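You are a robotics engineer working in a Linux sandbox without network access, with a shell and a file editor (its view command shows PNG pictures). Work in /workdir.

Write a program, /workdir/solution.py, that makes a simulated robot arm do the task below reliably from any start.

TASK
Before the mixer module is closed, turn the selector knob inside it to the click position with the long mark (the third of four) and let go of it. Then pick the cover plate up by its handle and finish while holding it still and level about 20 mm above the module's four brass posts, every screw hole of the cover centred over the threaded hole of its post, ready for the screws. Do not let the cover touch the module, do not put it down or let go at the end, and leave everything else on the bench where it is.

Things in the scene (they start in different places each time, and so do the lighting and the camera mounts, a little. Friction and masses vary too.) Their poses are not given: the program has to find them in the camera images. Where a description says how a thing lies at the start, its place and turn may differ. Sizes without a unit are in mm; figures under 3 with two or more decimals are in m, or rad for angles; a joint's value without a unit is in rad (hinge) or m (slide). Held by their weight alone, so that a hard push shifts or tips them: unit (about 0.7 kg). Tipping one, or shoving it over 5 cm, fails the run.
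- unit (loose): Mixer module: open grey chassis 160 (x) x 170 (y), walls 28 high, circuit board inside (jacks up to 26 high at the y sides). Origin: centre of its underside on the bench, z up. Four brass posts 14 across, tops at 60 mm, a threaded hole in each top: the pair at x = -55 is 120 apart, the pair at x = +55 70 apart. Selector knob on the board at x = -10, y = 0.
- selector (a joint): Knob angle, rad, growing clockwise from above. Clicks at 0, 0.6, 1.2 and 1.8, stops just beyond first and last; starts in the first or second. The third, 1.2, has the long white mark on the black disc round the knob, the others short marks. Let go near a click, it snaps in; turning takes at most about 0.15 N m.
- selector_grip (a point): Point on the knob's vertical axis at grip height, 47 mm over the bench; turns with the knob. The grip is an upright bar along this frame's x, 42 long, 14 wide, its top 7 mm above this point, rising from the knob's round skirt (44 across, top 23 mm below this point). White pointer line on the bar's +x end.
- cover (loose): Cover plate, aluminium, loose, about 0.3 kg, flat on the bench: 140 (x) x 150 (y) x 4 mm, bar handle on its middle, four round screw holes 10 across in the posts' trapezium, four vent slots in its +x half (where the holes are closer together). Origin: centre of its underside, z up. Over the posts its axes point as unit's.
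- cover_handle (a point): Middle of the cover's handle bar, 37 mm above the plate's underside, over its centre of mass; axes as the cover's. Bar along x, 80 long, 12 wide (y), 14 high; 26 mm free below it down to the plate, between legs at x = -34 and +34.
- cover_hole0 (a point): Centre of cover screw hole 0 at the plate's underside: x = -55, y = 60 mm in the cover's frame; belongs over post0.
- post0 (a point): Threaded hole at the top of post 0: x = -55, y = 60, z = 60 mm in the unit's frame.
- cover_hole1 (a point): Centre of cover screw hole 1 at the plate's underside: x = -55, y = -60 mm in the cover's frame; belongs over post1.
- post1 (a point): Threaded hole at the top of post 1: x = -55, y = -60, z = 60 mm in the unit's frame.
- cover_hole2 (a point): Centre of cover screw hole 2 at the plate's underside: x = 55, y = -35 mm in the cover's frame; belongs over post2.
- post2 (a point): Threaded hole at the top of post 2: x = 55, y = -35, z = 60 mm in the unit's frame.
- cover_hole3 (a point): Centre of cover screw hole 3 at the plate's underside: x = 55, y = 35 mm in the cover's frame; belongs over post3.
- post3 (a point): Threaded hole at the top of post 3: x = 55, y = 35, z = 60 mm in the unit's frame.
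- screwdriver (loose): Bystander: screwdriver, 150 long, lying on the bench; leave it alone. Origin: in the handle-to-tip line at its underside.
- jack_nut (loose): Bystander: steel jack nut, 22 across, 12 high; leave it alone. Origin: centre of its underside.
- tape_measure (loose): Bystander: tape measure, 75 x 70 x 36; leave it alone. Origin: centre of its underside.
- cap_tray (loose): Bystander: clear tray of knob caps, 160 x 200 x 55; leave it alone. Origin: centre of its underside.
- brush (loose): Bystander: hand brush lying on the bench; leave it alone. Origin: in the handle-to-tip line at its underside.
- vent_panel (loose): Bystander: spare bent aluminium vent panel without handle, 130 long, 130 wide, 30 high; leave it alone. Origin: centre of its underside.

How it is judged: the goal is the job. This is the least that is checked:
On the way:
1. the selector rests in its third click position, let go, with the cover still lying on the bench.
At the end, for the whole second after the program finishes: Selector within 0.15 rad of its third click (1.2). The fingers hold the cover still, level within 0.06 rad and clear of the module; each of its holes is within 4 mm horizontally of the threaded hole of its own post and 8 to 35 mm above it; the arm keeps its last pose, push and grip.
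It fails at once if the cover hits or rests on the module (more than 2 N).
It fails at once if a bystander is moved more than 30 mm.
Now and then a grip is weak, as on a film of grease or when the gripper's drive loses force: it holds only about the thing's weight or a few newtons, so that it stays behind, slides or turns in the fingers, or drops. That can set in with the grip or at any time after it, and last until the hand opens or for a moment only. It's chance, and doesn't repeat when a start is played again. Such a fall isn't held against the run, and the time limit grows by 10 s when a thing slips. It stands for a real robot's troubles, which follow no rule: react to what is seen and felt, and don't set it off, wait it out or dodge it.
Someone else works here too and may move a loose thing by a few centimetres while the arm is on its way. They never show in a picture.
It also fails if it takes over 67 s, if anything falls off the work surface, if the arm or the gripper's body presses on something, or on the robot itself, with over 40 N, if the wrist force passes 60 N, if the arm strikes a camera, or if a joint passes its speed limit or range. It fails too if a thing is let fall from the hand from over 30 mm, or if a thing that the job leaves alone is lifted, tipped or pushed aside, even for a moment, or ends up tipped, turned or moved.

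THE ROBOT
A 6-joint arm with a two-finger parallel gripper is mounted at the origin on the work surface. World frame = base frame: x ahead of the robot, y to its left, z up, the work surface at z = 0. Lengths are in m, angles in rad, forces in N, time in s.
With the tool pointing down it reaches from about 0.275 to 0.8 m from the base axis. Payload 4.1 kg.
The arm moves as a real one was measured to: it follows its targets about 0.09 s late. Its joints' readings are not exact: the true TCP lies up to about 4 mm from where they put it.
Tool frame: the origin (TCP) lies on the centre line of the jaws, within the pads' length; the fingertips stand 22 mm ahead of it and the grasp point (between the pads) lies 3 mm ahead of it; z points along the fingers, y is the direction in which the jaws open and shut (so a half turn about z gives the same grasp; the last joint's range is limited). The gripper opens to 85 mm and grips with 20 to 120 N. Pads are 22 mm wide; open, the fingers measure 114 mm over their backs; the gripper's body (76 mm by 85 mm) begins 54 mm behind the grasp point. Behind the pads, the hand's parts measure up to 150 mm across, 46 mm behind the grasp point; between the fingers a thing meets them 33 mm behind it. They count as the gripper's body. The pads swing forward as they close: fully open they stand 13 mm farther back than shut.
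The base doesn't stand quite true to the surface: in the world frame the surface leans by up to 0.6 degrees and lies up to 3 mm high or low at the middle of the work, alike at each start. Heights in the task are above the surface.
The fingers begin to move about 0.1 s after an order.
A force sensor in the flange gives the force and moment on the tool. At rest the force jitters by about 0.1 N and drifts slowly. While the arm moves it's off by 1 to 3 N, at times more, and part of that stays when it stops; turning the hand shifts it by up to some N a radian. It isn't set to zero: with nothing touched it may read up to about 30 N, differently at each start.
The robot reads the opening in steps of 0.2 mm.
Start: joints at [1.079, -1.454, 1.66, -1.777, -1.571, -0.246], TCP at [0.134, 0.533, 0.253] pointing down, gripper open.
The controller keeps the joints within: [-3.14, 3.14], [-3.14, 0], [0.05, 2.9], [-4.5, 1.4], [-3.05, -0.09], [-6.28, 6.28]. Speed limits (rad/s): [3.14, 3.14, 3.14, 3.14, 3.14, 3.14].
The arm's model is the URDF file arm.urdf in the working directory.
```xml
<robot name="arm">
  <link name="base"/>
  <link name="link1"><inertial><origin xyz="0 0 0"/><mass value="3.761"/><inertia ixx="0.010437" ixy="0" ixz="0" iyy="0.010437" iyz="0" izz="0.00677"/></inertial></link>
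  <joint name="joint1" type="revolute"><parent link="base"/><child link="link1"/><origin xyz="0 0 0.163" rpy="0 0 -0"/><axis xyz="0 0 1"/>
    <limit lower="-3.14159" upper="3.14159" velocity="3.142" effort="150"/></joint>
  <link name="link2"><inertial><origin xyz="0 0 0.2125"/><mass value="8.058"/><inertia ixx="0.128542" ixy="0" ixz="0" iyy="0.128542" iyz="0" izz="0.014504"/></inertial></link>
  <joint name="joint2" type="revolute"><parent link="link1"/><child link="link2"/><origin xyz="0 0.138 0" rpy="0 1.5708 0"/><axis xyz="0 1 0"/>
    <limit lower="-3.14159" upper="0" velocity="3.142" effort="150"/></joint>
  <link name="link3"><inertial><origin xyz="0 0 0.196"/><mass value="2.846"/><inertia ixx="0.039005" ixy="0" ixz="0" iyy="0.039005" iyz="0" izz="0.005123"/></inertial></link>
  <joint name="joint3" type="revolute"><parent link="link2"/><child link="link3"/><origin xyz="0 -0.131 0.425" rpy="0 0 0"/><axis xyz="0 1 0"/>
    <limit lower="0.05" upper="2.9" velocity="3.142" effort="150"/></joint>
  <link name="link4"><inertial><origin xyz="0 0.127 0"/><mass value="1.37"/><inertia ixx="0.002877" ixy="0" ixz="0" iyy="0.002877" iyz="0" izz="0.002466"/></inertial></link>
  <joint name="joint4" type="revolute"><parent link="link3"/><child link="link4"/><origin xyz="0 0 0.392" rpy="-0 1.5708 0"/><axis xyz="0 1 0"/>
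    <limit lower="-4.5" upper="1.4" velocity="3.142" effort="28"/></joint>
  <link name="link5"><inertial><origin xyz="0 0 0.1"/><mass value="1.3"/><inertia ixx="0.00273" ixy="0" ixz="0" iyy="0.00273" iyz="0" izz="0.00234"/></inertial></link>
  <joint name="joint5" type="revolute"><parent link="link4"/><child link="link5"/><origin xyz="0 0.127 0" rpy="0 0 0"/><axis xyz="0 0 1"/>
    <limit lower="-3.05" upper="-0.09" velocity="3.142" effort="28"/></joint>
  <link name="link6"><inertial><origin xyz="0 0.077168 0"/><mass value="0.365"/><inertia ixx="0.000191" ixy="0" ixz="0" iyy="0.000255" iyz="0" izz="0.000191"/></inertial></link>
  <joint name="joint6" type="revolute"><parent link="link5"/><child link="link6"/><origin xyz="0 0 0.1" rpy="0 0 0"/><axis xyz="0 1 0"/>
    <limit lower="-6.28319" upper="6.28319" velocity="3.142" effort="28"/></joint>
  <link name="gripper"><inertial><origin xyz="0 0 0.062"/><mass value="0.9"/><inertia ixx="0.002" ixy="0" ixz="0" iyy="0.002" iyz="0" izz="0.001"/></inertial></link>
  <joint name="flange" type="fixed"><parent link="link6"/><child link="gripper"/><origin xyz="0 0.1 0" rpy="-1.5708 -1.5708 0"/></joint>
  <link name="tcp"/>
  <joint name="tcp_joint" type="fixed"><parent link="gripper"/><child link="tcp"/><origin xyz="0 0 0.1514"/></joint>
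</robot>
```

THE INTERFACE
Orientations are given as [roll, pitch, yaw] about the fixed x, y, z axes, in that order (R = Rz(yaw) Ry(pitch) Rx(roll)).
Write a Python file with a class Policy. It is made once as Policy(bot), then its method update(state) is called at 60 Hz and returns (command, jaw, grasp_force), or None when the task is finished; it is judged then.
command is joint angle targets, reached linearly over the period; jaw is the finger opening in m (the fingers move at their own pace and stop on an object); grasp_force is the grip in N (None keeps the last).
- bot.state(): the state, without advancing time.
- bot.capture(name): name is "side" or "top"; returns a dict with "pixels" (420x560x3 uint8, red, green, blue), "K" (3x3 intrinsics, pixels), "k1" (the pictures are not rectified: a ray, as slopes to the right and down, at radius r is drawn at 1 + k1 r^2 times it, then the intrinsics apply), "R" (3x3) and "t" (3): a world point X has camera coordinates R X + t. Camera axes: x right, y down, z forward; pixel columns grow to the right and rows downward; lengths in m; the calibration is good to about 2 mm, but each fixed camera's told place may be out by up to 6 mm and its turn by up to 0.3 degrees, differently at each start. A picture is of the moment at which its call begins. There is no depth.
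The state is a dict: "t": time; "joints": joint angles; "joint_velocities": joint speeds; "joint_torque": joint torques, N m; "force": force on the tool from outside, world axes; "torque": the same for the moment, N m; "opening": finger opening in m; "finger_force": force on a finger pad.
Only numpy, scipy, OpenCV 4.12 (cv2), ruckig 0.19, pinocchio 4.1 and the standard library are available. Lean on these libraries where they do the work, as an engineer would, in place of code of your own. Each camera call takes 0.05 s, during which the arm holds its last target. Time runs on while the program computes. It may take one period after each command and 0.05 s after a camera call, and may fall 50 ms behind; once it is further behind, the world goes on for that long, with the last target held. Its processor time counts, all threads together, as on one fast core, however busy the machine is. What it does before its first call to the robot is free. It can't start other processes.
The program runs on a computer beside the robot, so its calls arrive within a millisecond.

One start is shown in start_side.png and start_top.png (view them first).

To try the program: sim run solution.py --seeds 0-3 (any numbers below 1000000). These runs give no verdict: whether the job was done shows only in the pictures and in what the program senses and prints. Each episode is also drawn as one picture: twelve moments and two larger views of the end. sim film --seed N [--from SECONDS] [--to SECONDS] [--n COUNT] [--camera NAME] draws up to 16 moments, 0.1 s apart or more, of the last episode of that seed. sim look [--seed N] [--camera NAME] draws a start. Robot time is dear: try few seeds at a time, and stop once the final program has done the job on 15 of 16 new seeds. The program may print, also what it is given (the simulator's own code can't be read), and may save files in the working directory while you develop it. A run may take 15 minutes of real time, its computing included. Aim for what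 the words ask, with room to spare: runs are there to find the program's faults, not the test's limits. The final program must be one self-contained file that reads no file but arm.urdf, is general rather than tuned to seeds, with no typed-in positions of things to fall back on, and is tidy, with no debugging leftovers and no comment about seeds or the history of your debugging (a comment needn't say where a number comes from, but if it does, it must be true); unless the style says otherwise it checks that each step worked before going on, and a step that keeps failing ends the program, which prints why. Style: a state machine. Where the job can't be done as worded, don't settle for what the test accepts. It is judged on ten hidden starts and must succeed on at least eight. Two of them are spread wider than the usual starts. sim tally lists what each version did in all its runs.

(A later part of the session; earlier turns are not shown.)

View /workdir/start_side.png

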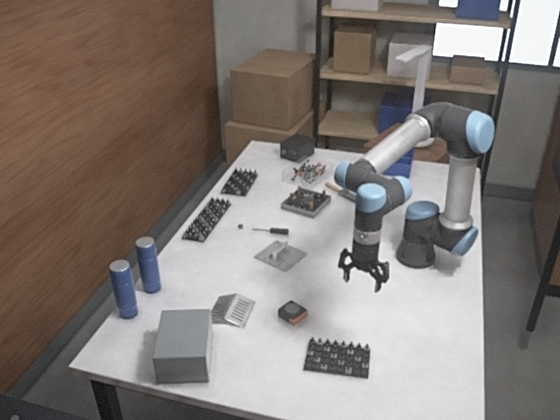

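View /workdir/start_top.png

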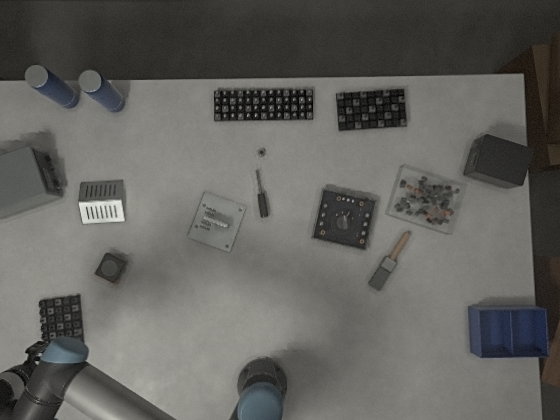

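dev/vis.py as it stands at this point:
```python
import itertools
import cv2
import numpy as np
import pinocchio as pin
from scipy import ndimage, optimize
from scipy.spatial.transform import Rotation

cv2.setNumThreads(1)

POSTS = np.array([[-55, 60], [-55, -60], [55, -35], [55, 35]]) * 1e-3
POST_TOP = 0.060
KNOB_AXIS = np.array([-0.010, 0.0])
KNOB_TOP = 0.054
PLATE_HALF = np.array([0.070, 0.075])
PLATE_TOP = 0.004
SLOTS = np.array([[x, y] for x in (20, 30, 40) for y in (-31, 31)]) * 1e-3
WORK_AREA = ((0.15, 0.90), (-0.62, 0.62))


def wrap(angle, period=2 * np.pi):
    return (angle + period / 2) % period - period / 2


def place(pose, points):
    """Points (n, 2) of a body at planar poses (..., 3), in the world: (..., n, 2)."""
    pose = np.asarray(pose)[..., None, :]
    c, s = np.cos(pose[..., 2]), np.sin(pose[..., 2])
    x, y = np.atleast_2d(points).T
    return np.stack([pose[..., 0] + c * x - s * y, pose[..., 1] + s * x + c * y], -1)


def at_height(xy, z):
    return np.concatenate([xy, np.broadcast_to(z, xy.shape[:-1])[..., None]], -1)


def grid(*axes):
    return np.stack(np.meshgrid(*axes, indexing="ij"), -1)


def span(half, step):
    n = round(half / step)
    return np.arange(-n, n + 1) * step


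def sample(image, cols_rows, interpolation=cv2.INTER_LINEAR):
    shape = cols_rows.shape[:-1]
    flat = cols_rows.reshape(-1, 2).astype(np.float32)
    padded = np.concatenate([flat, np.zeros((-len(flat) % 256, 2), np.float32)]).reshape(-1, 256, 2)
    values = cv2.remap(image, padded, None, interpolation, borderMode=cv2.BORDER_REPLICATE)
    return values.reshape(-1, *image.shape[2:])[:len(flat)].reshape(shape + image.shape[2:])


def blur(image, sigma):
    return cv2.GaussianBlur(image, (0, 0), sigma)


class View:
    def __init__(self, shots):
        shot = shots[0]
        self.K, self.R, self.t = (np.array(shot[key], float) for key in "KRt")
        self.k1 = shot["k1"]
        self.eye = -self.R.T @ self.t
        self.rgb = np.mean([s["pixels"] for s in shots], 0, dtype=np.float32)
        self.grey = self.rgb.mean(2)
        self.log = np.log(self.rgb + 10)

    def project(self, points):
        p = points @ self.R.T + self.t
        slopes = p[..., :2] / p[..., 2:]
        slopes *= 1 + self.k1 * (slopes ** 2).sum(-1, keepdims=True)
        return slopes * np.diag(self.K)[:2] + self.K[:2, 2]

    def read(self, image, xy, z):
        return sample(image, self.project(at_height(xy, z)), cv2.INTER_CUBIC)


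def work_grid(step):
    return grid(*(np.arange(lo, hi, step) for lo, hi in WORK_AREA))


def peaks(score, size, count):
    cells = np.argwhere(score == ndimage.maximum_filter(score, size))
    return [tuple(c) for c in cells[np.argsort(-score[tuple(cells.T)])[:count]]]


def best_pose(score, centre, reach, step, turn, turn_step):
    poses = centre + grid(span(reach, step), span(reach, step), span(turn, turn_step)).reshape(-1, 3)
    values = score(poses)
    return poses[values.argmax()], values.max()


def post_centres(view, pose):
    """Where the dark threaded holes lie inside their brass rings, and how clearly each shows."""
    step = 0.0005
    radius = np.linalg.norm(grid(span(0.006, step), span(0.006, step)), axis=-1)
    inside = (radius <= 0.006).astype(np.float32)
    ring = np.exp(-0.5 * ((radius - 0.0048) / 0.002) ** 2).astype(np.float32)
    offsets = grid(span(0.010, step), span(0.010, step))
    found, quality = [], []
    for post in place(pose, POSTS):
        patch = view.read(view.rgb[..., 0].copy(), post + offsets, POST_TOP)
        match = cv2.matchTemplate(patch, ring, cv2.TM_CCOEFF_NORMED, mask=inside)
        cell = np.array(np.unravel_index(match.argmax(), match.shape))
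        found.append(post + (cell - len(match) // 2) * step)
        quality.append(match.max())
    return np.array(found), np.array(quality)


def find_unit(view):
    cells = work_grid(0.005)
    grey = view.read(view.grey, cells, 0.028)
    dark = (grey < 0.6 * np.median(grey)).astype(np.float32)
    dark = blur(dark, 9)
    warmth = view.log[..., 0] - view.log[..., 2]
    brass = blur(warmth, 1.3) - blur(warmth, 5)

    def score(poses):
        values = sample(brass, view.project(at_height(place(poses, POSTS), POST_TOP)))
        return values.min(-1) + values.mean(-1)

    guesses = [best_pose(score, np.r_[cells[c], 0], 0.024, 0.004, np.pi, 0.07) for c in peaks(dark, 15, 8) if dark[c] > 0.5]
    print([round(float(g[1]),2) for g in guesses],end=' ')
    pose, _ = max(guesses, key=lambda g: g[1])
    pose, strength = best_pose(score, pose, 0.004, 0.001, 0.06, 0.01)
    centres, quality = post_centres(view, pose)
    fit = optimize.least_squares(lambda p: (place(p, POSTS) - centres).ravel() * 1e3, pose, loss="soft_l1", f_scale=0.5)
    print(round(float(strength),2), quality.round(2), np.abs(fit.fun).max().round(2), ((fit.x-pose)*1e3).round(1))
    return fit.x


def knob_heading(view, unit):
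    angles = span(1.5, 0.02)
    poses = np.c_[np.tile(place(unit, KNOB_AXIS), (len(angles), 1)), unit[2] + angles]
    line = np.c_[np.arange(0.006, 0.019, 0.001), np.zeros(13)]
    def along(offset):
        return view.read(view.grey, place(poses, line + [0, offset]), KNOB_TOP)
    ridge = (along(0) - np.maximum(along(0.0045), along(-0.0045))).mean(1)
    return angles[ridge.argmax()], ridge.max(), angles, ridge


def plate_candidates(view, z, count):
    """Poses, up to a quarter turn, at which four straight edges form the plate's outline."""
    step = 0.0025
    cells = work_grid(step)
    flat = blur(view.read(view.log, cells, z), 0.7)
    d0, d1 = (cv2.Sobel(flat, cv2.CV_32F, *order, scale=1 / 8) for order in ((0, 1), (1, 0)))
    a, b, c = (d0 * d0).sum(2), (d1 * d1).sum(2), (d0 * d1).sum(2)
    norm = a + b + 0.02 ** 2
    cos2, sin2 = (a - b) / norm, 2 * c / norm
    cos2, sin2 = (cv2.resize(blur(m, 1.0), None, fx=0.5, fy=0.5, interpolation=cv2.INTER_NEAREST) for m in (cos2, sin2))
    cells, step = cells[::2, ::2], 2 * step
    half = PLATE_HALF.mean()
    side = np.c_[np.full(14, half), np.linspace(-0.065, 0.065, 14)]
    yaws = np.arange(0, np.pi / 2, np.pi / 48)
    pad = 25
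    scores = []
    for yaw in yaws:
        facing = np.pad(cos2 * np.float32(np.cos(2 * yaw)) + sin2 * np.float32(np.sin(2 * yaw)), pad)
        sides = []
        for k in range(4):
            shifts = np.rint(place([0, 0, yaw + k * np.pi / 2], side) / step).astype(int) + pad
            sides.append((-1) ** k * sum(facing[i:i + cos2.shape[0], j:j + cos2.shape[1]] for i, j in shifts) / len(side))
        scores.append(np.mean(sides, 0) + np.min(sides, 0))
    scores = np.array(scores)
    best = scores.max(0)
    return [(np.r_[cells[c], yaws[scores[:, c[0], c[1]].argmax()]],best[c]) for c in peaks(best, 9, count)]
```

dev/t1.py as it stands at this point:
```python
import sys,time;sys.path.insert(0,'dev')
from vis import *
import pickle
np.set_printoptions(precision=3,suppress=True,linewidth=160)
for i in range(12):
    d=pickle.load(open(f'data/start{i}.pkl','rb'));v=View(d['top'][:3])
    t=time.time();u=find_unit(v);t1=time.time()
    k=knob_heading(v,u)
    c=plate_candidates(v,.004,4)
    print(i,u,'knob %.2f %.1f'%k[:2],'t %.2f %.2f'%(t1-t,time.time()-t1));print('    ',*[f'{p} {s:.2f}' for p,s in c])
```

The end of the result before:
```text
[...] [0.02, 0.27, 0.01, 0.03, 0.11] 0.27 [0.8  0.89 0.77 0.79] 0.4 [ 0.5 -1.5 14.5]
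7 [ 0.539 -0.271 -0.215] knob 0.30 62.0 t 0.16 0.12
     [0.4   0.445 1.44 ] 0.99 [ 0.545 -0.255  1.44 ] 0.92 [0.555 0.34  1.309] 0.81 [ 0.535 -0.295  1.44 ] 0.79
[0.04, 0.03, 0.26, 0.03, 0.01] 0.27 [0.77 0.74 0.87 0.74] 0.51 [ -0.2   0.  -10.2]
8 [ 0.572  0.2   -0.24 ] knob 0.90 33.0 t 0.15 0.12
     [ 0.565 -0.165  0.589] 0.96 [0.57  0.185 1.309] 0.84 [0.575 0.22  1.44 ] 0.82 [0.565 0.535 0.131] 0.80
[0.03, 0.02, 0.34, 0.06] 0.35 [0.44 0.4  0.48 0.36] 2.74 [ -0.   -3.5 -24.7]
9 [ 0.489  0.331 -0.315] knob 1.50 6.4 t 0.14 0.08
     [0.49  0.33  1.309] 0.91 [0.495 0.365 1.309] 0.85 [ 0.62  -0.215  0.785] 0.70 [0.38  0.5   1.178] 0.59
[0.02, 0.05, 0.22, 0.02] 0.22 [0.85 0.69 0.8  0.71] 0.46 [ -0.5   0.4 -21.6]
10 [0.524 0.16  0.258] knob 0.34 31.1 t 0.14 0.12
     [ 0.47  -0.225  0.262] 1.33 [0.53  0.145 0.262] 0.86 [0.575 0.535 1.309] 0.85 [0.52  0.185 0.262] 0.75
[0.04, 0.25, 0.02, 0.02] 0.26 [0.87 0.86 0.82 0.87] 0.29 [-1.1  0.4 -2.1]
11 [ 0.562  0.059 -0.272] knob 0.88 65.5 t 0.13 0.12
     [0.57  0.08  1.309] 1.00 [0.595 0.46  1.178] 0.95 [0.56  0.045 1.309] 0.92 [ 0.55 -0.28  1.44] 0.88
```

```bash
cd /workdir; python3 - <<'E'
s=open('dev/vis.py').read()
a=s.index('def post_centres');b=s.index('def find_unit')
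s=s[:a]+'''def fit_posts(view, guess):
    """The unit's pose from the dark threaded holes in its brass post tops, and how well they match."""
    step = 0.0005
    radius = np.linalg.norm(grid(span(0.007, step), span(0.007, step)), axis=-1)
    inside = (radius <= 0.007).astype(np.float32)
    ring = np.exp(-0.5 * ((radius - 0.0048) / 0.002) ** 2).astype(np.float32)
    offsets = grid(span(0.026, step), span(0.026, step))
    red = view.rgb[..., 0].copy()
    centres = place(guess, POSTS)
    matches = [cv2.matchTemplate(view.read(red, c + offsets, POST_TOP), ring, cv2.TM_CCOEFF_NORMED, mask=inside)
               for c in centres]

    def score(poses):
        cells = (place(poses, POSTS) - centres) / step + len(matches[0]) // 2
        return np.mean([sample(match, cells[:, i, ::-1]) for i, match in enumerate(matches)], 0)

    pose, _ = best_pose(score, guess, 0.014, 0.001, 0.08, 0.01)
    return best_pose(score, pose, 0.001, 0.0001, 0.012, 0.001)


'''+s[b:]
a=s.index('    print([round(float(g');b=s.index('def knob_heading')
s=s[:a]+'''    return fit_posts(view, max(guesses, key=lambda g: g[1])[0])


'''+s[b:]
s+='''

def outline(count):
    """Points round the plate's edge, side by side, and their outward normals."""
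    along = np.linspace(-0.9, 0.9, count)
    normals = np.repeat([[1, 0], [0, 1], [-1, 0], [0, -1]], count, 0)
    tangents = normals[:, ::-1] * [-1, 1]
    return (normals + np.tile(along, 4)[:, None] * tangents) * PLATE_HALF, normals


def fit_plate(view, guess, z):
    """Fit the lying cover near a guess that may be quarter turns off. Returns (pose, score) for each quarter."""
    step = 0.001
    cells = grid(span(0.11, step), span(0.11, step))
    flat = view.read(view.log, place(guess, cells.reshape(-1, 2)).reshape(cells.shape), z)
    energy = []
    for axis in (0, 1):
        slope = np.gradient(blur(flat, 1.0), axis=axis)
        slope = ndimage.uniform_filter1d(slope, 13, axis=1 - axis)
        strength = blur((slope ** 2).sum(2), 2.2)
        energy.append(np.sqrt(strength / (strength + 0.015 ** 2)))
    grey = flat.mean(2)
    detail = np.sqrt(blur((blur(grey, 1.0) - blur(grey, 4.0)) ** 2, 2.5))
    detail = detail / (detail + 0.02)
    points, normals = outline(12)

    def read(image, poses, body_points):
        return sample(image, (place(poses, body_points) / step + len(cells) // 2)[..., ::-1])

    fits = []
    for quarter in (0, 1):
        def score(poses):
            return sum(read(energy[(axis + quarter) % 2], poses, points[normals[:, axis] != 0]).mean(-1)
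                       for axis in (0, 1)) / 2
        pose, _ = best_pose(score, np.array([0, 0, quarter * np.pi / 2]), 0.012, 0.002, 0.1, 0.02)
        pose, edges = best_pose(score, pose, 0.002, 0.0005, 0.02, 0.004)
        for turned in (pose, pose + [0, 0, np.pi]):
            cuts = (read(detail, turned, POSTS).mean() + read(detail, turned, SLOTS).mean()) / 2
            plain = read(detail, turned, PLAIN).mean()
            fits.append((np.r_[place(guess, turned[:2])[0], wrap(guess[2] + turned[2])], edges + cuts - plain, edges,cuts,plain))
    return fits

PLAIN = np.array([[x, sign * y] for x, y in ((55, 60), (25, 60), (0, 60), (-25, 60), (-55, 35), (-30, 40)) for sign in (-1, 1)]) * 1e-3
'''
open('dev/vis.py','w').write(s)
E
cat > dev/t1.py <<'E'
import sys,time;sys.path.insert(0,'dev')
from vis import *
import pickle
np.set_printoptions(precision=4,suppress=True,linewidth=160)
P=[]
for i in range(12):
    d=pickle.load(open(f'data/start{i}.pkl','rb'));v=View(d['top'][:3])
    t=time.time();u,q=find_unit(v);t1=time.time()
    k=knob_heading(v,u)
    c=plate_candidates(v,.004,6)
    F=sorted([f for p,s in c for f in fit_plate(v,p,.004)],key=lambda f:-f[1])
    print(i,u,q,'knob %.2f %.1f'%k[:2],'t %.2f %.2f'%(t1-t,time.time()-t1))
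    for f in F[:3]:print('    ',f[0],np.array(f[1:]).round(2))
    g=grid(span(.1,.0005),span(.1,.0005));a=v.read(v.rgb,place(F[0][0],g.reshape(-1,2)).reshape(g.shape),.004)
    a=np.clip((a-np.median(a))*3+128,0,255).astype('u1')[...,::-1].copy()
    for p in np.r_[outline(6)[0],POSTS]: cv2.circle(a,tuple(int(x) for x in (p[::-1]/.0005+200).round()),2,(0,0,255),-1)
    P.append(a)
cv2.imwrite(f'/tmp/C.png',np.vstack([np.hstack(P[i:i+4]) for i in range(0,12,4)]))
E
python3 dev/t1.py
```

View /tmp/C.png

```text
0 [0.5187 0.307  0.17  ] 0.5758304 knob 0.36 63.8 t 0.15 0.25
     [ 0.5993 -0.1065 -0.3392] [1.6  0.91 0.85 0.16]
     [0.5171 0.3259 1.7726] [1.07 0.98 0.81 0.73]
     [ 0.5216  0.2753 -1.341 ] [1.06 0.95 0.85 0.75]
1 [ 0.6029 -0.2098  0.358 ] 0.76843584 knob 0.34 55.1 t 0.13 0.25
     [ 0.4618  0.3386 -1.914 ] [1.46 0.95 0.75 0.25]
     [ 0.8582 -0.3801  1.5802] [1.03 0.91 0.83 0.72]
     [ 0.6075 -0.2175  0.3018] [1.02 0.98 0.8  0.76]
2 [ 0.53    0.1717 -0.353 ] 0.72903866 knob 0.30 49.5 t 0.15 0.22
     [ 0.5305 -0.1991 -2.0744] [1.35 0.97 0.64 0.26]
     [ 0.5275  0.1685 -1.906 ] [1.04 0.99 0.79 0.74]
     [ 0.5272  0.1789 -0.3818] [0.98 0.98 0.78 0.78]
3 [ 0.6061  0.1541 -0.101 ] 0.72677773 knob 0.30 66.7 t 0.13 0.21
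     [ 0.5563 -0.1942 -1.3504] [1.4  0.89 0.76 0.25]
     [ 0.6044  0.1416 -1.6802] [1.12 0.99 0.8  0.68]
     [0.6085 0.17   1.5068] [1.04 0.98 0.8  0.74]
4 [0.4142 0.3228 0.135 ] 0.6315238 knob 0.34 31.2 t 0.13 0.21
     [ 0.4585 -0.301   0.052 ] [1.6  0.94 0.87 0.2 ]
     [0.4142 0.3434 1.7937] [1.04 0.98 0.82 0.77]
     [ 0.4155  0.3176 -1.4879] [1.03 0.98 0.8  0.75]
5 [ 0.5983 -0.1598  0.064 ] 0.7597505 knob 0.94 43.9 t 0.13 0.21
     [0.5329 0.0912 1.818 ] [1.39 0.92 0.78 0.31]
     [ 0.601  -0.176  -1.4948] [1.04 0.97 0.79 0.72]
     [ 0.601  -0.166  -1.5028] [1.01 0.99 0.73 0.71]
6 [ 0.4826  0.2663 -0.099 ] 0.629207 knob 0.32 35.2 t 0.13 0.20
     [ 0.5856 -0.3122  0.7559] [1.5  0.89 0.81 0.2 ]
     [ 0.4813  0.2599 -1.7002] [1.1  0.98 0.73 0.61]
     [ 0.486  0.284 -0.12 ] [1.01 0.95 0.72 0.65]
7 [ 0.5397 -0.2713 -0.215 ] 0.70858216 knob 0.28 62.1 t 0.15 0.20
     [ 0.5546  0.3386 -0.2058] [1.5  0.93 0.8  0.23]
     [ 0.5454 -0.2596  1.3919] [1.04 0.99 0.79 0.74]
     [ 0.5358 -0.281  -0.1309] [1.   0.98 0.77 0.75]
8 [ 0.5717  0.1999 -0.241 ] 0.67740846 knob 0.90 32.8 t 0.14 0.20
     [ 0.5619 -0.164   2.1838] [1.53 0.93 0.85 0.25]
     [ 0.5694  0.1903 -1.8926] [1.07 0.99 0.82 0.73]
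     [ 0.5726  0.2097 -1.8217] [1.01 0.99 0.77 0.74]
9 [ 0.4902  0.3432 -0.297 ] 0.64219207 knob 0.94 45.1 t 0.13 0.21
     [ 0.6179 -0.2143 -0.7054] [1.44 0.87 0.78 0.21]
     [0.4928 0.3568 1.253 ] [1.05 0.98 0.77 0.71]
     [ 0.4891  0.3364 -1.9326] [1.   0.99 0.74 0.73]
10 [0.5244 0.1604 0.258 ] 0.7003915 knob 0.34 31.2 t 0.13 0.21
     [ 0.4689 -0.2248  0.2738] [1.62 0.96 0.89 0.23]
     [ 0.862  -0.3947  1.5762] [1.06 0.91 0.83 0.68]
     [ 0.5289  0.1509 -1.357 ] [1.05 0.96 0.71 0.63]
11 [ 0.5617  0.0592 -0.273 ] 0.7792343 knob 0.88 65.6 t 0.13 0.21
     [ 0.5554 -0.2812 -0.1789] [1.44 0.94 0.71 0.21]
     [ 0.5589  0.0525 -1.7886] [1.04 0.99 0.78 0.73]
     [0.567  0.0668 1.281 ] [1.   0.98 0.73 0.71]
```

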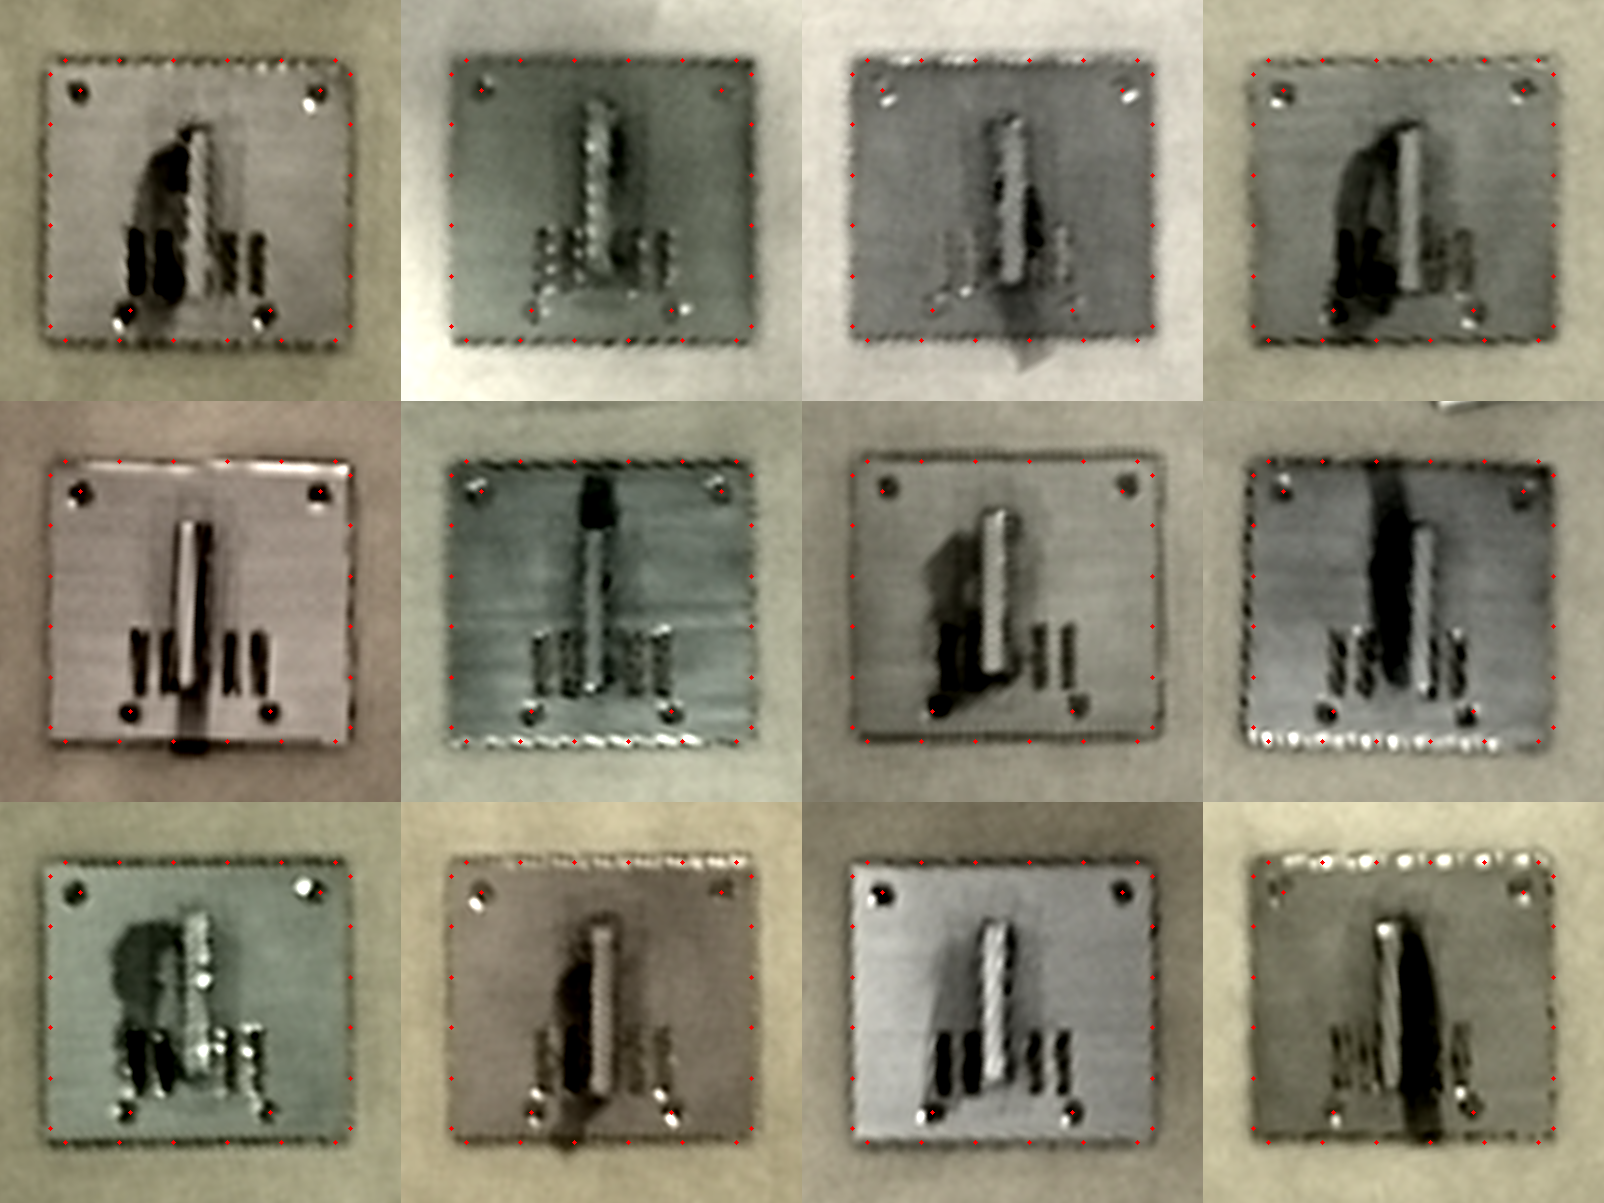

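```bash
cd /workdir; cat > dev/draft_tail.py <<'E'

import ruckig, pickle, time
DT = 1 / 60
class Arm:
    def __init__(self):
        self.model = pin.buildModelFromUrdf("arm.urdf")
        self.data = self.model.createData()
        self.tcp = self.model.getFrameId("tcp")
    def pose(self, q):
        pin.framesForwardKinematics(self.model, self.data, q)
        m = self.data.oMf[self.tcp]
        return np.r_[m.translation, np.arctan2(m.rotation[1, 0], m.rotation[0, 0])]
    def solve(self, pose, q):
        goal = pin.rpy.rpyToMatrix(np.pi, 0, pose[3])
        for _ in range(30):
            pin.framesForwardKinematics(self.model, self.data, q)
            m = self.data.oMf[self.tcp]
            error = np.r_[pose[:3] - m.translation, pin.log3(goal @ m.rotation.T)]
            if np.abs(error).max() < 1e-6: break
            q = q + np.linalg.solve(pin.computeFrameJacobian(self.model, self.data, q, self.tcp, pin.LOCAL_WORLD_ALIGNED), error)
        return q

class Policy:
    def __init__(s, bot):
        s.arm=Arm(); s.bot=bot; s.st=bot.state(); s.q=np.array(s.st['joints']); s.pose=s.arm.pose(s.q); s.jaw=.085; s.force=20
        s.gen=s.run(); s.log=[]; s.views={}; s.tag='';s.info={}
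    def update(s, st):
        s.st=st; s.log.append((s.tag,st,s.pose.copy(),s.jaw))
        try: next(s.gen)
        except StopIteration:
            n='data/d_%d_%d.pkl'%(s.info['u'][0]*1000,s.info['u'][1]*1000);print(n)
            pickle.dump((s.log,s.views,s.info),open(n,'wb')); return None
        return s.q,s.jaw,s.force
    def look(s,name):
        d={c:[s.bot.capture(c) for _ in range(2)] for c in('top','side')};d['q']=s.st['joints'];d['pose']=s.pose.copy();s.views[name]=d
        return View(d['top'])
    def wait(s,t):
        for _ in range(round(t/DT)): yield
    def move(s,x,y,z,yaw,v=.6,a=1.5):
        cyl=lambda p:[np.hypot(p[0],p[1]),np.arctan2(p[1],p[0]),p[2],p[3]]
        i=ruckig.InputParameter(4);i.current_position=cyl(s.pose);i.target_position=cyl([x,y,z,yaw])
        i.max_velocity=[v,2*v,v,1.6];i.max_acceleration=[a,2*a,a,5];i.max_jerk=[10,20,10,35];i.synchronization=ruckig.Synchronization.Phase
        tr=ruckig.Trajectory(4);ruckig.Ruckig(4).calculate(i,tr)
        for t in np.arange(DT,tr.duration+DT,DT):
            r,th,z,yw=tr.at_time(min(t,tr.duration))[0];s.pose=np.array([r*np.cos(th),r*np.sin(th),z,yw]);s.q=s.arm.solve(s.pose,s.q);yield
    def meanf(s,n=8):
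        F=[]
        for _ in range(n): F.append(s.st['force']);yield
        return np.mean(F,0)
    def probe(s,width):
        yield from s.wait(.25)
        f0=yield from s.meanf(); ax=np.array([-np.sin(s.pose[3]),np.cos(s.pose[3]),0]);start=s.jaw
        while s.jaw>width-.004:
            s.jaw-=.02*DT;yield
            f=(s.st['force']-f0)@ax
            if abs(f)>1.0 or s.st['finger_force']>3:break
        o=s.st['opening'];off=-np.sign(f)*(o-width)/2;s.jaw=o+.004
        print(s.tag,'probe',o,f,s.st['finger_force'],off)
        yield from s.wait(.2)
        return ax[:2]*off
    def run(s):
        v=s.look('start');u,_=find_unit(v);h=knob_heading(v,u)[0];h=.9 if h>.6 else .3
        c=max([f for p,_ in plate_candidates(v,.004,6) for f in fit_plate(v,p,.004)],key=lambda f:f[1])[0]
        s.info.update(u=u,c=c);print(u,c,h,s.pose)
        k=place(u,KNOB_AXIS)[0];k0=k.copy();yaw=s.pose[3]+wrap(u[2]+h-s.pose[3],np.pi);s.jaw=.05
        s.tag='go';yield from s.move(*k,.13,yaw);yield from s.wait(.25);s.look('knobhover')
        s.tag='down';yield from s.move(*k,.058,yaw,.1)
        s.tag='p1';k=k+(yield from s.probe(.014));s.jaw=.072
        s.tag='rot';yield from s.move(*k,.058,yaw);yield from s.wait(.2);yield from s.move(*k,.058,yaw-np.pi/2)
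        s.tag='p2';k=k+(yield from s.probe(.042));s.jaw=.06
        s.tag='rot';yield from s.move(*k,.058,yaw-np.pi/2);yield from s.move(*k,.054,yaw);s.jaw=.025;yield from s.wait(.4)
        s.tag='p3';k=k+(yield from s.probe(.014));yield from s.move(*k,.054,yaw)
        s.tag='grip';s.jaw=0;s.force=40;yield from s.wait(.6);print('open',s.st['opening'],s.st['finger_force'],'offset',k-k0)
        s.tag='turn';yaw-=h+.3;yield from s.move(*k,.054,yaw);yield from s.wait(.3)
        s.tag='rel';s.jaw=.04;yield from s.wait(.5);yield from s.move(*k,.13,yaw)
        s.tag='van';th=np.arctan2(*(u[:2]+c[:2])[::-1]);yield from s.move(.3*np.cos(th),.3*np.sin(th),.2,yaw);yield from s.wait(.2)
        v=s.look('vantage');u2,_=find_unit(v);c=max([f for p,_ in plate_candidates(v,.004,6) for f in fit_plate(v,p,.004)],key=lambda f:f[1])[0]
        print(u2,c,knob_heading(v,u2)[:2]);off=k-k0;s.info.update(u2=u2,c2=c,off=off)
        yaw=s.pose[3]+wrap(c[2]-s.pose[3],np.pi);p=c[:2]+off;s.jaw=.05
        s.tag='go2';yield from s.move(*p,.13,yaw);yield from s.wait(.25);s.look('coverhover')
        s.tag='down2';yield from s.move(*p,.041,yaw,.1)
        s.tag='grip2';s.jaw=0;s.force=80;yield from s.wait(1.);print('open',s.st['opening'],s.st['finger_force']);s.look('gripped')
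        s.tag='lift';yield from s.move(*p,.06,yaw,.1);yield from s.wait(.5);s.look('lifted');yield from s.move(*p,.155,yaw);yield from s.wait(.3);s.look('high')
        yaw+=wrap(u2[2]-c[2]);p=u2[:2]+off
        s.tag='carry';yield from s.move(*p,.155,yaw,.4,1);yield from s.wait(.5);s.look('over')
        s.tag='lower';yield from s.move(*p,.121,yaw,.1);yield from s.wait(.5);s.look('final')
        print(s.arm.pose(s.st['joints'])-s.pose)
E
cat dev/vis.py dev/draft_tail.py > dev/draft.py; sim run dev/draft.py --seeds 0-3; ls pics
```

```text
seed 0: ran (27.07 s, 0.47 s of it while the program computed)
  peaks (forces smoothed over 0.04 s; joint_speed as a share of its limit): {'wrist_N': 4.57, 'joint_speed': 0.52}
  printed:
    [0.5187 0.307  0.17  ] [ 0.59932711 -0.10649025 -0.33924923] 0.3 [0.13381512 0.53344735 0.25329373 1.32501967]
    p1 probe 0.020196 1.6144461703122805 0.8339717611670494 -0.003097999999999999
    p2 probe 0.05508 -2.2568165505523803 1.0774582251906395 0.006539999999999997
    p3 probe 0.02448 1.735036758302176 0.7460017874836922 -0.005239999999999999
    open 0.01326 42.620919942855835 offset [ 0.00960702 -0.00447202]
    [ 0.5264  0.2983 -0.402 ] [ 0.59932711 -0.10649025 -0.33924923] (np.float64(0.36), np.float32(72.61753))
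    open 0.010404 81.01573348045349
    [-1.13532409e-04 -3.53235659e-05 -2.23201113e-04  3.59845835e-06]
    data/d_518_307.pkl
seed 1: ran (29.09 s, 0.44 s of it while the program computed)
  peaks (forces smoothed over 0.04 s; joint_speed as a share of its limit): {'wrist_N': 4.98, 'joint_speed': 0.69}
  printed:
    [ 0.6029 -0.2098  0.358 ] [ 0.46175922  0.338627   -1.91404556] 0.3 [0.13381253 0.53345608 0.25329433 1.32500767]
    p1 probe 0.033864 -1.8186127223316841 0.8219549059867859 0.009932
    p2 probe 0.040188 -0.05532233052851219 0.0 -0.0009060000000000006
    p3 probe 0.01224 0.18725265919186593 0.3914973756764084 0.0008800000000000006
    open 0.0 0.0 offset [-0.00732877  0.00800059]
    [ 0.6231 -0.1828  0.607 ] [ 0.46207197  0.33799282 -1.91804556] (np.float64(0.34), np.float32(43.880257))
    open 0.010608 81.22623682022095
    [-1.60534564e-04  8.18156738e-05 -3.29755243e-04 -6.28319015e+00]
    data/d_602_-209.pkl
seed 2: ran (27.08 s, 0.55 s of it while the program computed)
  peaks (forces smoothed over 0.04 s; joint_speed as a share of its limit): {'wrist_N': 5.72, 'joint_speed': 0.5}; upsets: ['unit was moved 19 mm at 1.5 s']
  printed:
    [ 0.53    0.1717 -0.353 ] [ 0.5305     -0.19913397 -2.0743951 ] 0.3 [0.13380737 0.5334536  0.25329313 1.32500767]
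    p1 probe 0.02958 -2.189158034265366 1.0868623852729797 0.007789999999999999
    p2 probe 0.05916 1.2033683070550276 0.7155233435332775 -0.008579999999999997
    p3 probe 0.024072 -2.4519983632118043 1.052798219025135 0.005036
    open 0.01326 43.778979778289795 offset [-0.00788849  0.01326252]
    [ 0.5386  0.1777 -0.408 ] [ 0.53006699 -0.19888397 -2.0703951 ] (np.float64(-0.26), np.float32(49.99001))
    open 0.010404 81.1705219745636
    [-1.84841478e-04 -1.10626921e-05 -2.81495161e-04 -8.46407953e-06]
    data/d_530_171.pkl
seed 3: stopped at 3.18 s: the force at the wrist passed 60 N (3.18 s, 0.29 s of it while the program computed)
  peaks (forces smoothed over 0.04 s; joint_speed as a share of its limit): {'wrist_N': 63.88, 'joint_speed': 0.37}; upsets: ['unit was moved 25 mm at 1.4 s']
  printed:
    [ 0.6061  0.1541 -0.101 ] [ 0.55627462 -0.19421164 -1.35044679] 0.3 [0.13380716 0.53345883 0.25330534 1.32500767]
seed 0 drawn, picture: /workdir/pics/film_16_0.png
seed 1 drawn, picture: /workdir/pics/film_16_1.png
seed 2 drawn, picture: /workdir/pics/film_16_2.png
seed 3 drawn, picture: /workdir/pics/film_16_3.png
4 run
film_16_0.png
film_16_1.png
film_16_2.png
film_16_3.png
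```

View /workdir/pics/film_16_0.png

```bash
cd /workdir; python3 -c "import matplotlib" ; cat > dev/pl.py <<'E'
import pickle,sys,numpy as np
np.set_printoptions(precision=2,suppress=True,linewidth=170)
log,views,info=pickle.load(open(sys.argv[1],'rb'))
f0=log[0][1]['force'];m0=log[0][1]['torque'];n=int(sys.argv[3])
for i,(tag,st,pose,jaw) in enumerate(log):
    if tag in sys.argv[2].split(',') and i%n==0:
        y=pose[3];R=np.array([[np.cos(y),np.sin(y),0],[-np.sin(y),np.cos(y),0],[0,0,1]])
        print(tag,'%.2f z%.1f yaw %.2f jaw %.1f op %.1f ff %.1f'%(st['t'],pose[2]*1e3,y,jaw*1e3,st['opening']*1e3,st['finger_force']),R@(st['force']-f0),R@(st['torque']-m0)*100)
E
python3 dev/pl.py data/d_518_307.pkl p1,p2,p3,grip,turn 5
```

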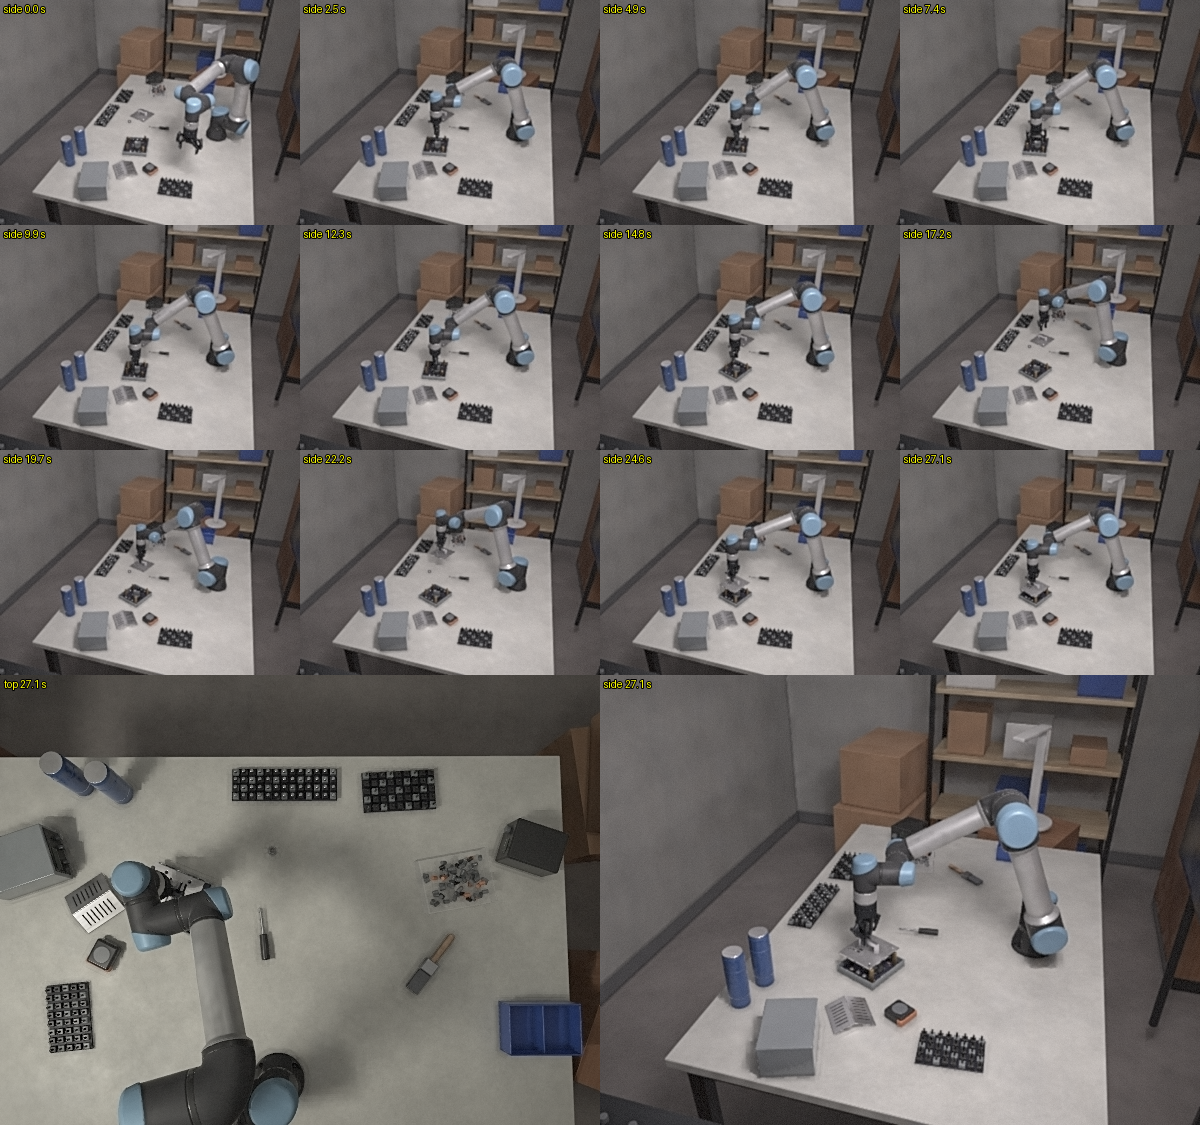

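```text
p1 3.11 z58.0 yaw 0.47 jaw 50.0 op 50.0 ff 0.0 [ 4.78 -7.21 -0.44] [-27.99  -3.49  -2.97]
p1 3.19 z58.0 yaw 0.47 jaw 50.0 op 50.0 ff 0.0 [ 3.92 -7.94  0.06] [-27.6   -6.01  -4.65]
p1 3.27 z58.0 yaw 0.47 jaw 50.0 op 50.0 ff 0.0 [ 4.01 -7.58  0.17] [-25.97  -4.77  -2.62]
p1 3.36 z58.0 yaw 0.47 jaw 50.0 op 50.0 ff 0.0 [ 3.85 -7.69  0.19] [-27.42  -4.13  -3.11]
p1 3.44 z58.0 yaw 0.47 jaw 50.0 op 50.0 ff 0.0 [ 4.02 -7.65  0.25] [-27.18  -4.42  -3.47]
p1 3.52 z58.0 yaw 0.47 jaw 49.0 op 50.0 ff 0.0 [ 4.05 -7.74  0.11] [-27.21  -5.11  -4.06]
p1 3.61 z58.0 yaw 0.47 jaw 47.3 op 49.6 ff 0.0 [ 3.8  -7.55  0.21] [-28.51  -5.07  -4.81]
p1 3.69 z58.0 yaw 0.47 jaw 45.7 op 47.7 ff 0.0 [ 3.95 -7.69  0.17] [-28.36  -3.14  -4.59]
p1 3.77 z58.0 yaw 0.47 jaw 44.0 op 46.1 ff 0.0 [ 3.89 -7.59  0.24] [-26.98  -4.33  -1.92]
p1 3.86 z58.0 yaw 0.47 jaw 42.3 op 44.5 ff 0.0 [ 3.84 -7.69  0.36] [-28.14  -5.52  -2.96]
p1 3.94 z58.0 yaw 0.47 jaw 40.7 op 42.8 ff 0.0 [ 3.89 -7.54  0.07] [-27.95  -4.23  -2.38]
p1 4.03 z58.0 yaw 0.47 jaw 39.0 op 41.2 ff 0.0 [ 3.86 -7.65  0.23] [-27.51  -3.68  -4.24]
p1 4.11 z58.0 yaw 0.47 jaw 37.3 op 39.6 ff 0.0 [ 3.96 -7.53  0.29] [-27.36  -5.77  -3.97]
p1 4.19 z58.0 yaw 0.47 jaw 35.7 op 37.7 ff 0.0 [ 3.69 -7.61  0.26] [-27.49  -4.35  -3.13]
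p1 4.28 z58.0 yaw 0.47 jaw 34.0 op 36.1 ff 0.0 [ 3.99 -7.65  0.39] [-26.77  -3.64  -4.35]
p1 4.36 z58.0 yaw 0.47 jaw 32.3 op 34.5 ff 0.0 [ 4.03 -7.56  0.23] [-27.07  -4.12  -4.47]
p1 4.44 z58.0 yaw 0.47 jaw 30.7 op 32.8 ff 0.0 [ 4.   -7.73  0.28] [-27.37  -3.28  -2.14]
p1 4.53 z58.0 yaw 0.47 jaw 29.0 op 31.2 ff 0.0 [ 3.97 -7.41  0.29] [-26.75  -5.03  -3.95]
p1 4.61 z58.0 yaw 0.47 jaw 27.3 op 29.6 ff 0.0 [ 3.79 -7.51  0.27] [-28.14  -4.96  -2.33]
p1 4.69 z58.0 yaw 0.47 jaw 25.7 op 27.7 ff 0.0 [ 3.84 -7.6   0.25] [-27.4   -5.05  -4.47]
p1 4.78 z58.0 yaw 0.47 jaw 24.0 op 26.1 ff 0.0 [ 3.76 -7.69  0.29] [-26.58  -4.95  -4.31]
p1 4.86 z58.0 yaw 0.47 jaw 22.3 op 24.5 ff 0.0 [ 3.8  -7.57  0.11] [-25.04  -2.93  -2.68]
p1 4.94 z58.0 yaw 0.47 jaw 20.7 op 22.8 ff 0.0 [ 3.98 -7.66  0.37] [-26.45  -4.84  -3.8 ]
p1 5.03 z58.0 yaw 0.47 jaw 19.0 op 21.2 ff 0.0 [ 3.83 -7.51  0.18] [-28.43  -5.91  -4.18]
p1 5.11 z58.0 yaw 0.47 jaw 24.2 op 19.6 ff 0.7 [ 3.6  -6.2   1.01] [10.16 -2.59 -2.79]
p1 5.19 z58.0 yaw 0.47 jaw 24.2 op 19.6 ff 0.0 [ 3.51 -7.86  0.32] [-27.56  -3.46  -2.09]
p1 5.28 z58.0 yaw 0.47 jaw 24.2 op 24.1 ff 0.0 [ 3.68 -7.68  0.3 ] [-28.32  -4.87  -1.87]
p2 7.19 z58.0 yaw -1.10 jaw 72.0 op 72.0 ff 0.0 [18.15 -5.49  0.46] [-34.94 -49.13  -6.24]
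p2 7.28 z58.0 yaw -1.10 jaw 72.0 op 72.0 ff 0.0 [18.21 -5.46 -0.21] [-35.91 -49.78  -5.68]
p2 7.36 z58.0 yaw -1.10 jaw 72.0 op 72.0 ff 0.0 [18.38 -5.51 -0.12] [-35.76 -49.56  -6.08]
p2 7.44 z58.0 yaw -1.10 jaw 72.0 op 72.0 ff 0.0 [18.22 -5.68 -0.07] [-35.91 -49.44  -5.04]
p2 7.53 z58.0 yaw -1.10 jaw 72.0 op 72.0 ff 0.0 [18.31 -5.56 -0.09] [-33.07 -50.76  -6.06]
p2 7.61 z58.0 yaw -1.10 jaw 70.3 op 72.0 ff 0.0 [18.27 -5.51 -0.02] [-35.84 -50.65  -4.54]
p2 7.69 z58.0 yaw -1.10 jaw 68.7 op 70.8 ff 0.0 [18.24 -5.2  -0.07] [-33.97 -50.54  -4.88]
p2 7.78 z58.0 yaw -1.10 jaw 67.0 op 69.2 ff 0.0 [18.24 -5.52 -0.05] [-35.18 -50.02  -5.83]
p2 7.86 z58.0 yaw -1.10 jaw 65.3 op 67.5 ff 0.0 [18.32 -5.63 -0.07] [-36.21 -49.8   -3.65]
p2 7.94 z58.0 yaw -1.10 jaw 63.7 op 65.9 ff 0.0 [18.17 -5.44 -0.01] [-35.39 -50.24  -4.63]
p2 8.03 z58.0 yaw -1.10 jaw 62.0 op 64.1 ff 0.0 [18.47 -5.56 -0.03] [-34.96 -49.49  -4.1 ]
p2 8.11 z58.0 yaw -1.10 jaw 60.3 op 62.4 ff 0.0 [18.41 -5.38 -0.17] [-35.81 -49.85  -5.2 ]
p2 8.19 z58.0 yaw -1.10 jaw 58.7 op 60.8 ff 0.0 [18.26 -5.38  0.14] [-35.17 -50.48  -5.36]
p2 8.28 z58.0 yaw -1.10 jaw 57.0 op 59.2 ff 0.0 [18.26 -5.31 -0.16] [-34.71 -49.87  -4.35]
p2 8.36 z58.0 yaw -1.10 jaw 55.3 op 57.5 ff 0.0 [18.41 -5.58 -0.04] [-35.82 -50.23  -6.59]
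p2 8.44 z58.0 yaw -1.10 jaw 53.7 op 55.9 ff 0.0 [18.1  -5.62 -0.03] [-34.51 -49.76  -3.95]
p2 8.53 z58.0 yaw -1.10 jaw 59.1 op 54.3 ff 0.6 [18.21 -7.07  1.  ] [-71.16 -49.17  -4.2 ]
p2 8.61 z58.0 yaw -1.10 jaw 59.1 op 56.7 ff 0.0 [18.5  -5.63  0.04] [-34.05 -50.11  -6.13]
p3 10.86 z54.0 yaw 0.47 jaw 25.0 op 25.1 ff 0.0 [ 4.08 -7.37  0.28] [-26.15  -4.91  -2.96]
p3 10.94 z54.0 yaw 0.47 jaw 25.0 op 25.1 ff 0.0 [ 4.03 -7.42  0.24] [-26.1   -4.71  -3.74]
p3 11.03 z54.0 yaw 0.47 jaw 25.0 op 25.1 ff 0.0 [ 3.97 -7.14  0.29] [-26.44  -5.77  -2.78]
p3 11.11 z54.0 yaw 0.47 jaw 25.0 op 25.1 ff 0.0 [ 3.87 -7.15  0.17] [-25.6   -4.17  -3.26]
p3 11.19 z54.0 yaw 0.47 jaw 25.0 op 25.1 ff 0.0 [ 3.97 -7.21  0.27] [-26.61  -3.2   -2.4 ]
p3 11.28 z54.0 yaw 0.47 jaw 23.3 op 25.1 ff 0.0 [ 3.83 -7.18  0.12] [-27.84  -5.64  -3.28]
p3 11.36 z54.0 yaw 0.47 jaw 28.5 op 23.9 ff 0.7 [ 3.79 -5.77  1.02] [13.26 -2.79 -3.35]
p3 11.44 z54.0 yaw 0.47 jaw 28.5 op 23.9 ff 0.0 [ 3.84 -7.51 -0.21] [-25.93  -4.44  -2.73]
p3 11.53 z54.0 yaw 0.47 jaw 28.5 op 28.4 ff 0.0 [ 3.9  -7.42  0.01] [-26.92  -4.71  -3.77]
p3 11.61 z54.0 yaw 0.47 jaw 28.5 op 28.6 ff 0.0 [ 3.73 -7.15  0.1 ] [-24.68  -3.18  -2.35]
p3 11.69 z54.0 yaw 0.47 jaw 28.5 op 28.6 ff 0.0 [ 3.5  -7.41  0.66] [-22.02  -4.73  -4.75]
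p3 11.78 z54.0 yaw 0.47 jaw 28.5 op 28.6 ff 0.8 [ 4.   -6.63  0.35] [ 9.12 -6.29 -2.76]
grip 11.86 z54.0 yaw 0.47 jaw 0.0 op 28.6 ff 0.7 [ 4.04 -5.98  0.09] [ 8.48 -6.34 -3.96]
grip 11.94 z54.0 yaw 0.47 jaw 0.0 op 20.2 ff 0.8 [ 4.71 -4.98  1.52] [28.01 -7.49 -4.02]
grip 12.03 z54.0 yaw 0.47 jaw 0.0 op 13.3 ff 42.6 [ 3.52 -7.53  2.42] [-6.42 10.33 -2.7 ]
grip 12.11 z54.0 yaw 0.47 jaw 0.0 op 13.3 ff 42.6 [ 3.79 -7.48  2.61] [-6.8   7.18 -1.48]
grip 12.19 z54.0 yaw 0.47 jaw 0.0 op 13.3 ff 42.6 [ 3.78 -7.34  2.54] [-6.05  8.36 -1.38]
grip 12.28 z54.0 yaw 0.47 jaw 0.0 op 13.3 ff 42.6 [ 3.72 -7.59  2.53] [-6.91  6.35 -1.28]
grip 12.36 z54.0 yaw 0.47 jaw 0.0 op 13.3 ff 42.6 [ 3.81 -7.52  2.39] [-7.37  6.25 -1.77]
turn 12.44 z54.0 yaw 0.47 jaw 0.0 op 13.3 ff 42.6 [ 3.79 -7.04  2.66] [-8.29  7.61 -3.  ]
turn 12.53 z54.0 yaw 0.45 jaw 0.0 op 13.3 ff 42.7 [ 3.99 -7.32  2.58] [-19.31   8.09   0.7 ]
turn 12.61 z54.0 yaw 0.40 jaw 0.0 op 13.3 ff 42.7 [ 4.51 -7.36  2.71] [-31.29  -1.4   10.9 ]
turn 12.69 z54.0 yaw 0.32 jaw 0.0 op 13.3 ff 42.7 [ 4.69 -7.48  2.54] [-9.87 -3.69 12.09]
turn 12.78 z54.0 yaw 0.21 jaw 0.0 op 13.3 ff 42.7 [ 6.24 -7.24  1.95] [-12.17  -5.93   8.6 ]
turn 12.86 z54.0 yaw 0.09 jaw 0.0 op 13.3 ff 42.7 [ 6.66 -8.02  2.35] [-16.05  -5.07   8.82]
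turn 12.94 z54.0 yaw -0.01 jaw 0.0 op 13.3 ff 42.7 [ 8.34 -8.66  2.8 ] [-18.56  -3.44   6.96]
turn 13.03 z54.0 yaw -0.08 jaw 0.0 op 13.3 ff 42.7 [ 9.47 -9.87  2.87] [-20.82  -2.78   5.71]
turn 13.11 z54.0 yaw -0.12 jaw 0.0 op 13.3 ff 42.8 [ 9.43 -8.45  2.77] [-22.6   -3.98   7.09]
turn 13.19 z54.0 yaw -0.13 jaw 0.0 op 13.3 ff 42.8 [ 9.63 -9.09  3.24] [-24.38  -3.53   6.75]
turn 13.28 z54.0 yaw -0.13 jaw 0.0 op 13.3 ff 42.7 [ 9.38 -9.66  2.41] [-24.84  -1.22   8.19]
turn 13.36 z54.0 yaw -0.13 jaw 0.0 op 13.3 ff 42.7 [ 9.31 -9.73  2.93] [-27.59  -0.01   7.12]
turn 13.44 z54.0 yaw -0.13 jaw 0.0 op 13.3 ff 42.7 [ 9.12 -9.72  2.92] [-26.71   0.35   8.02]
turn 13.53 z54.0 yaw -0.13 jaw 0.0 op 13.3 ff 42.7 [ 9.38 -9.96  3.15] [-25.72  -0.45   7.11]
Traceback (most recent call last):
  File "<string>", line 1, in <module>
    import matplotlib
ModuleNotFoundError: No module named 'matplotlib'
```

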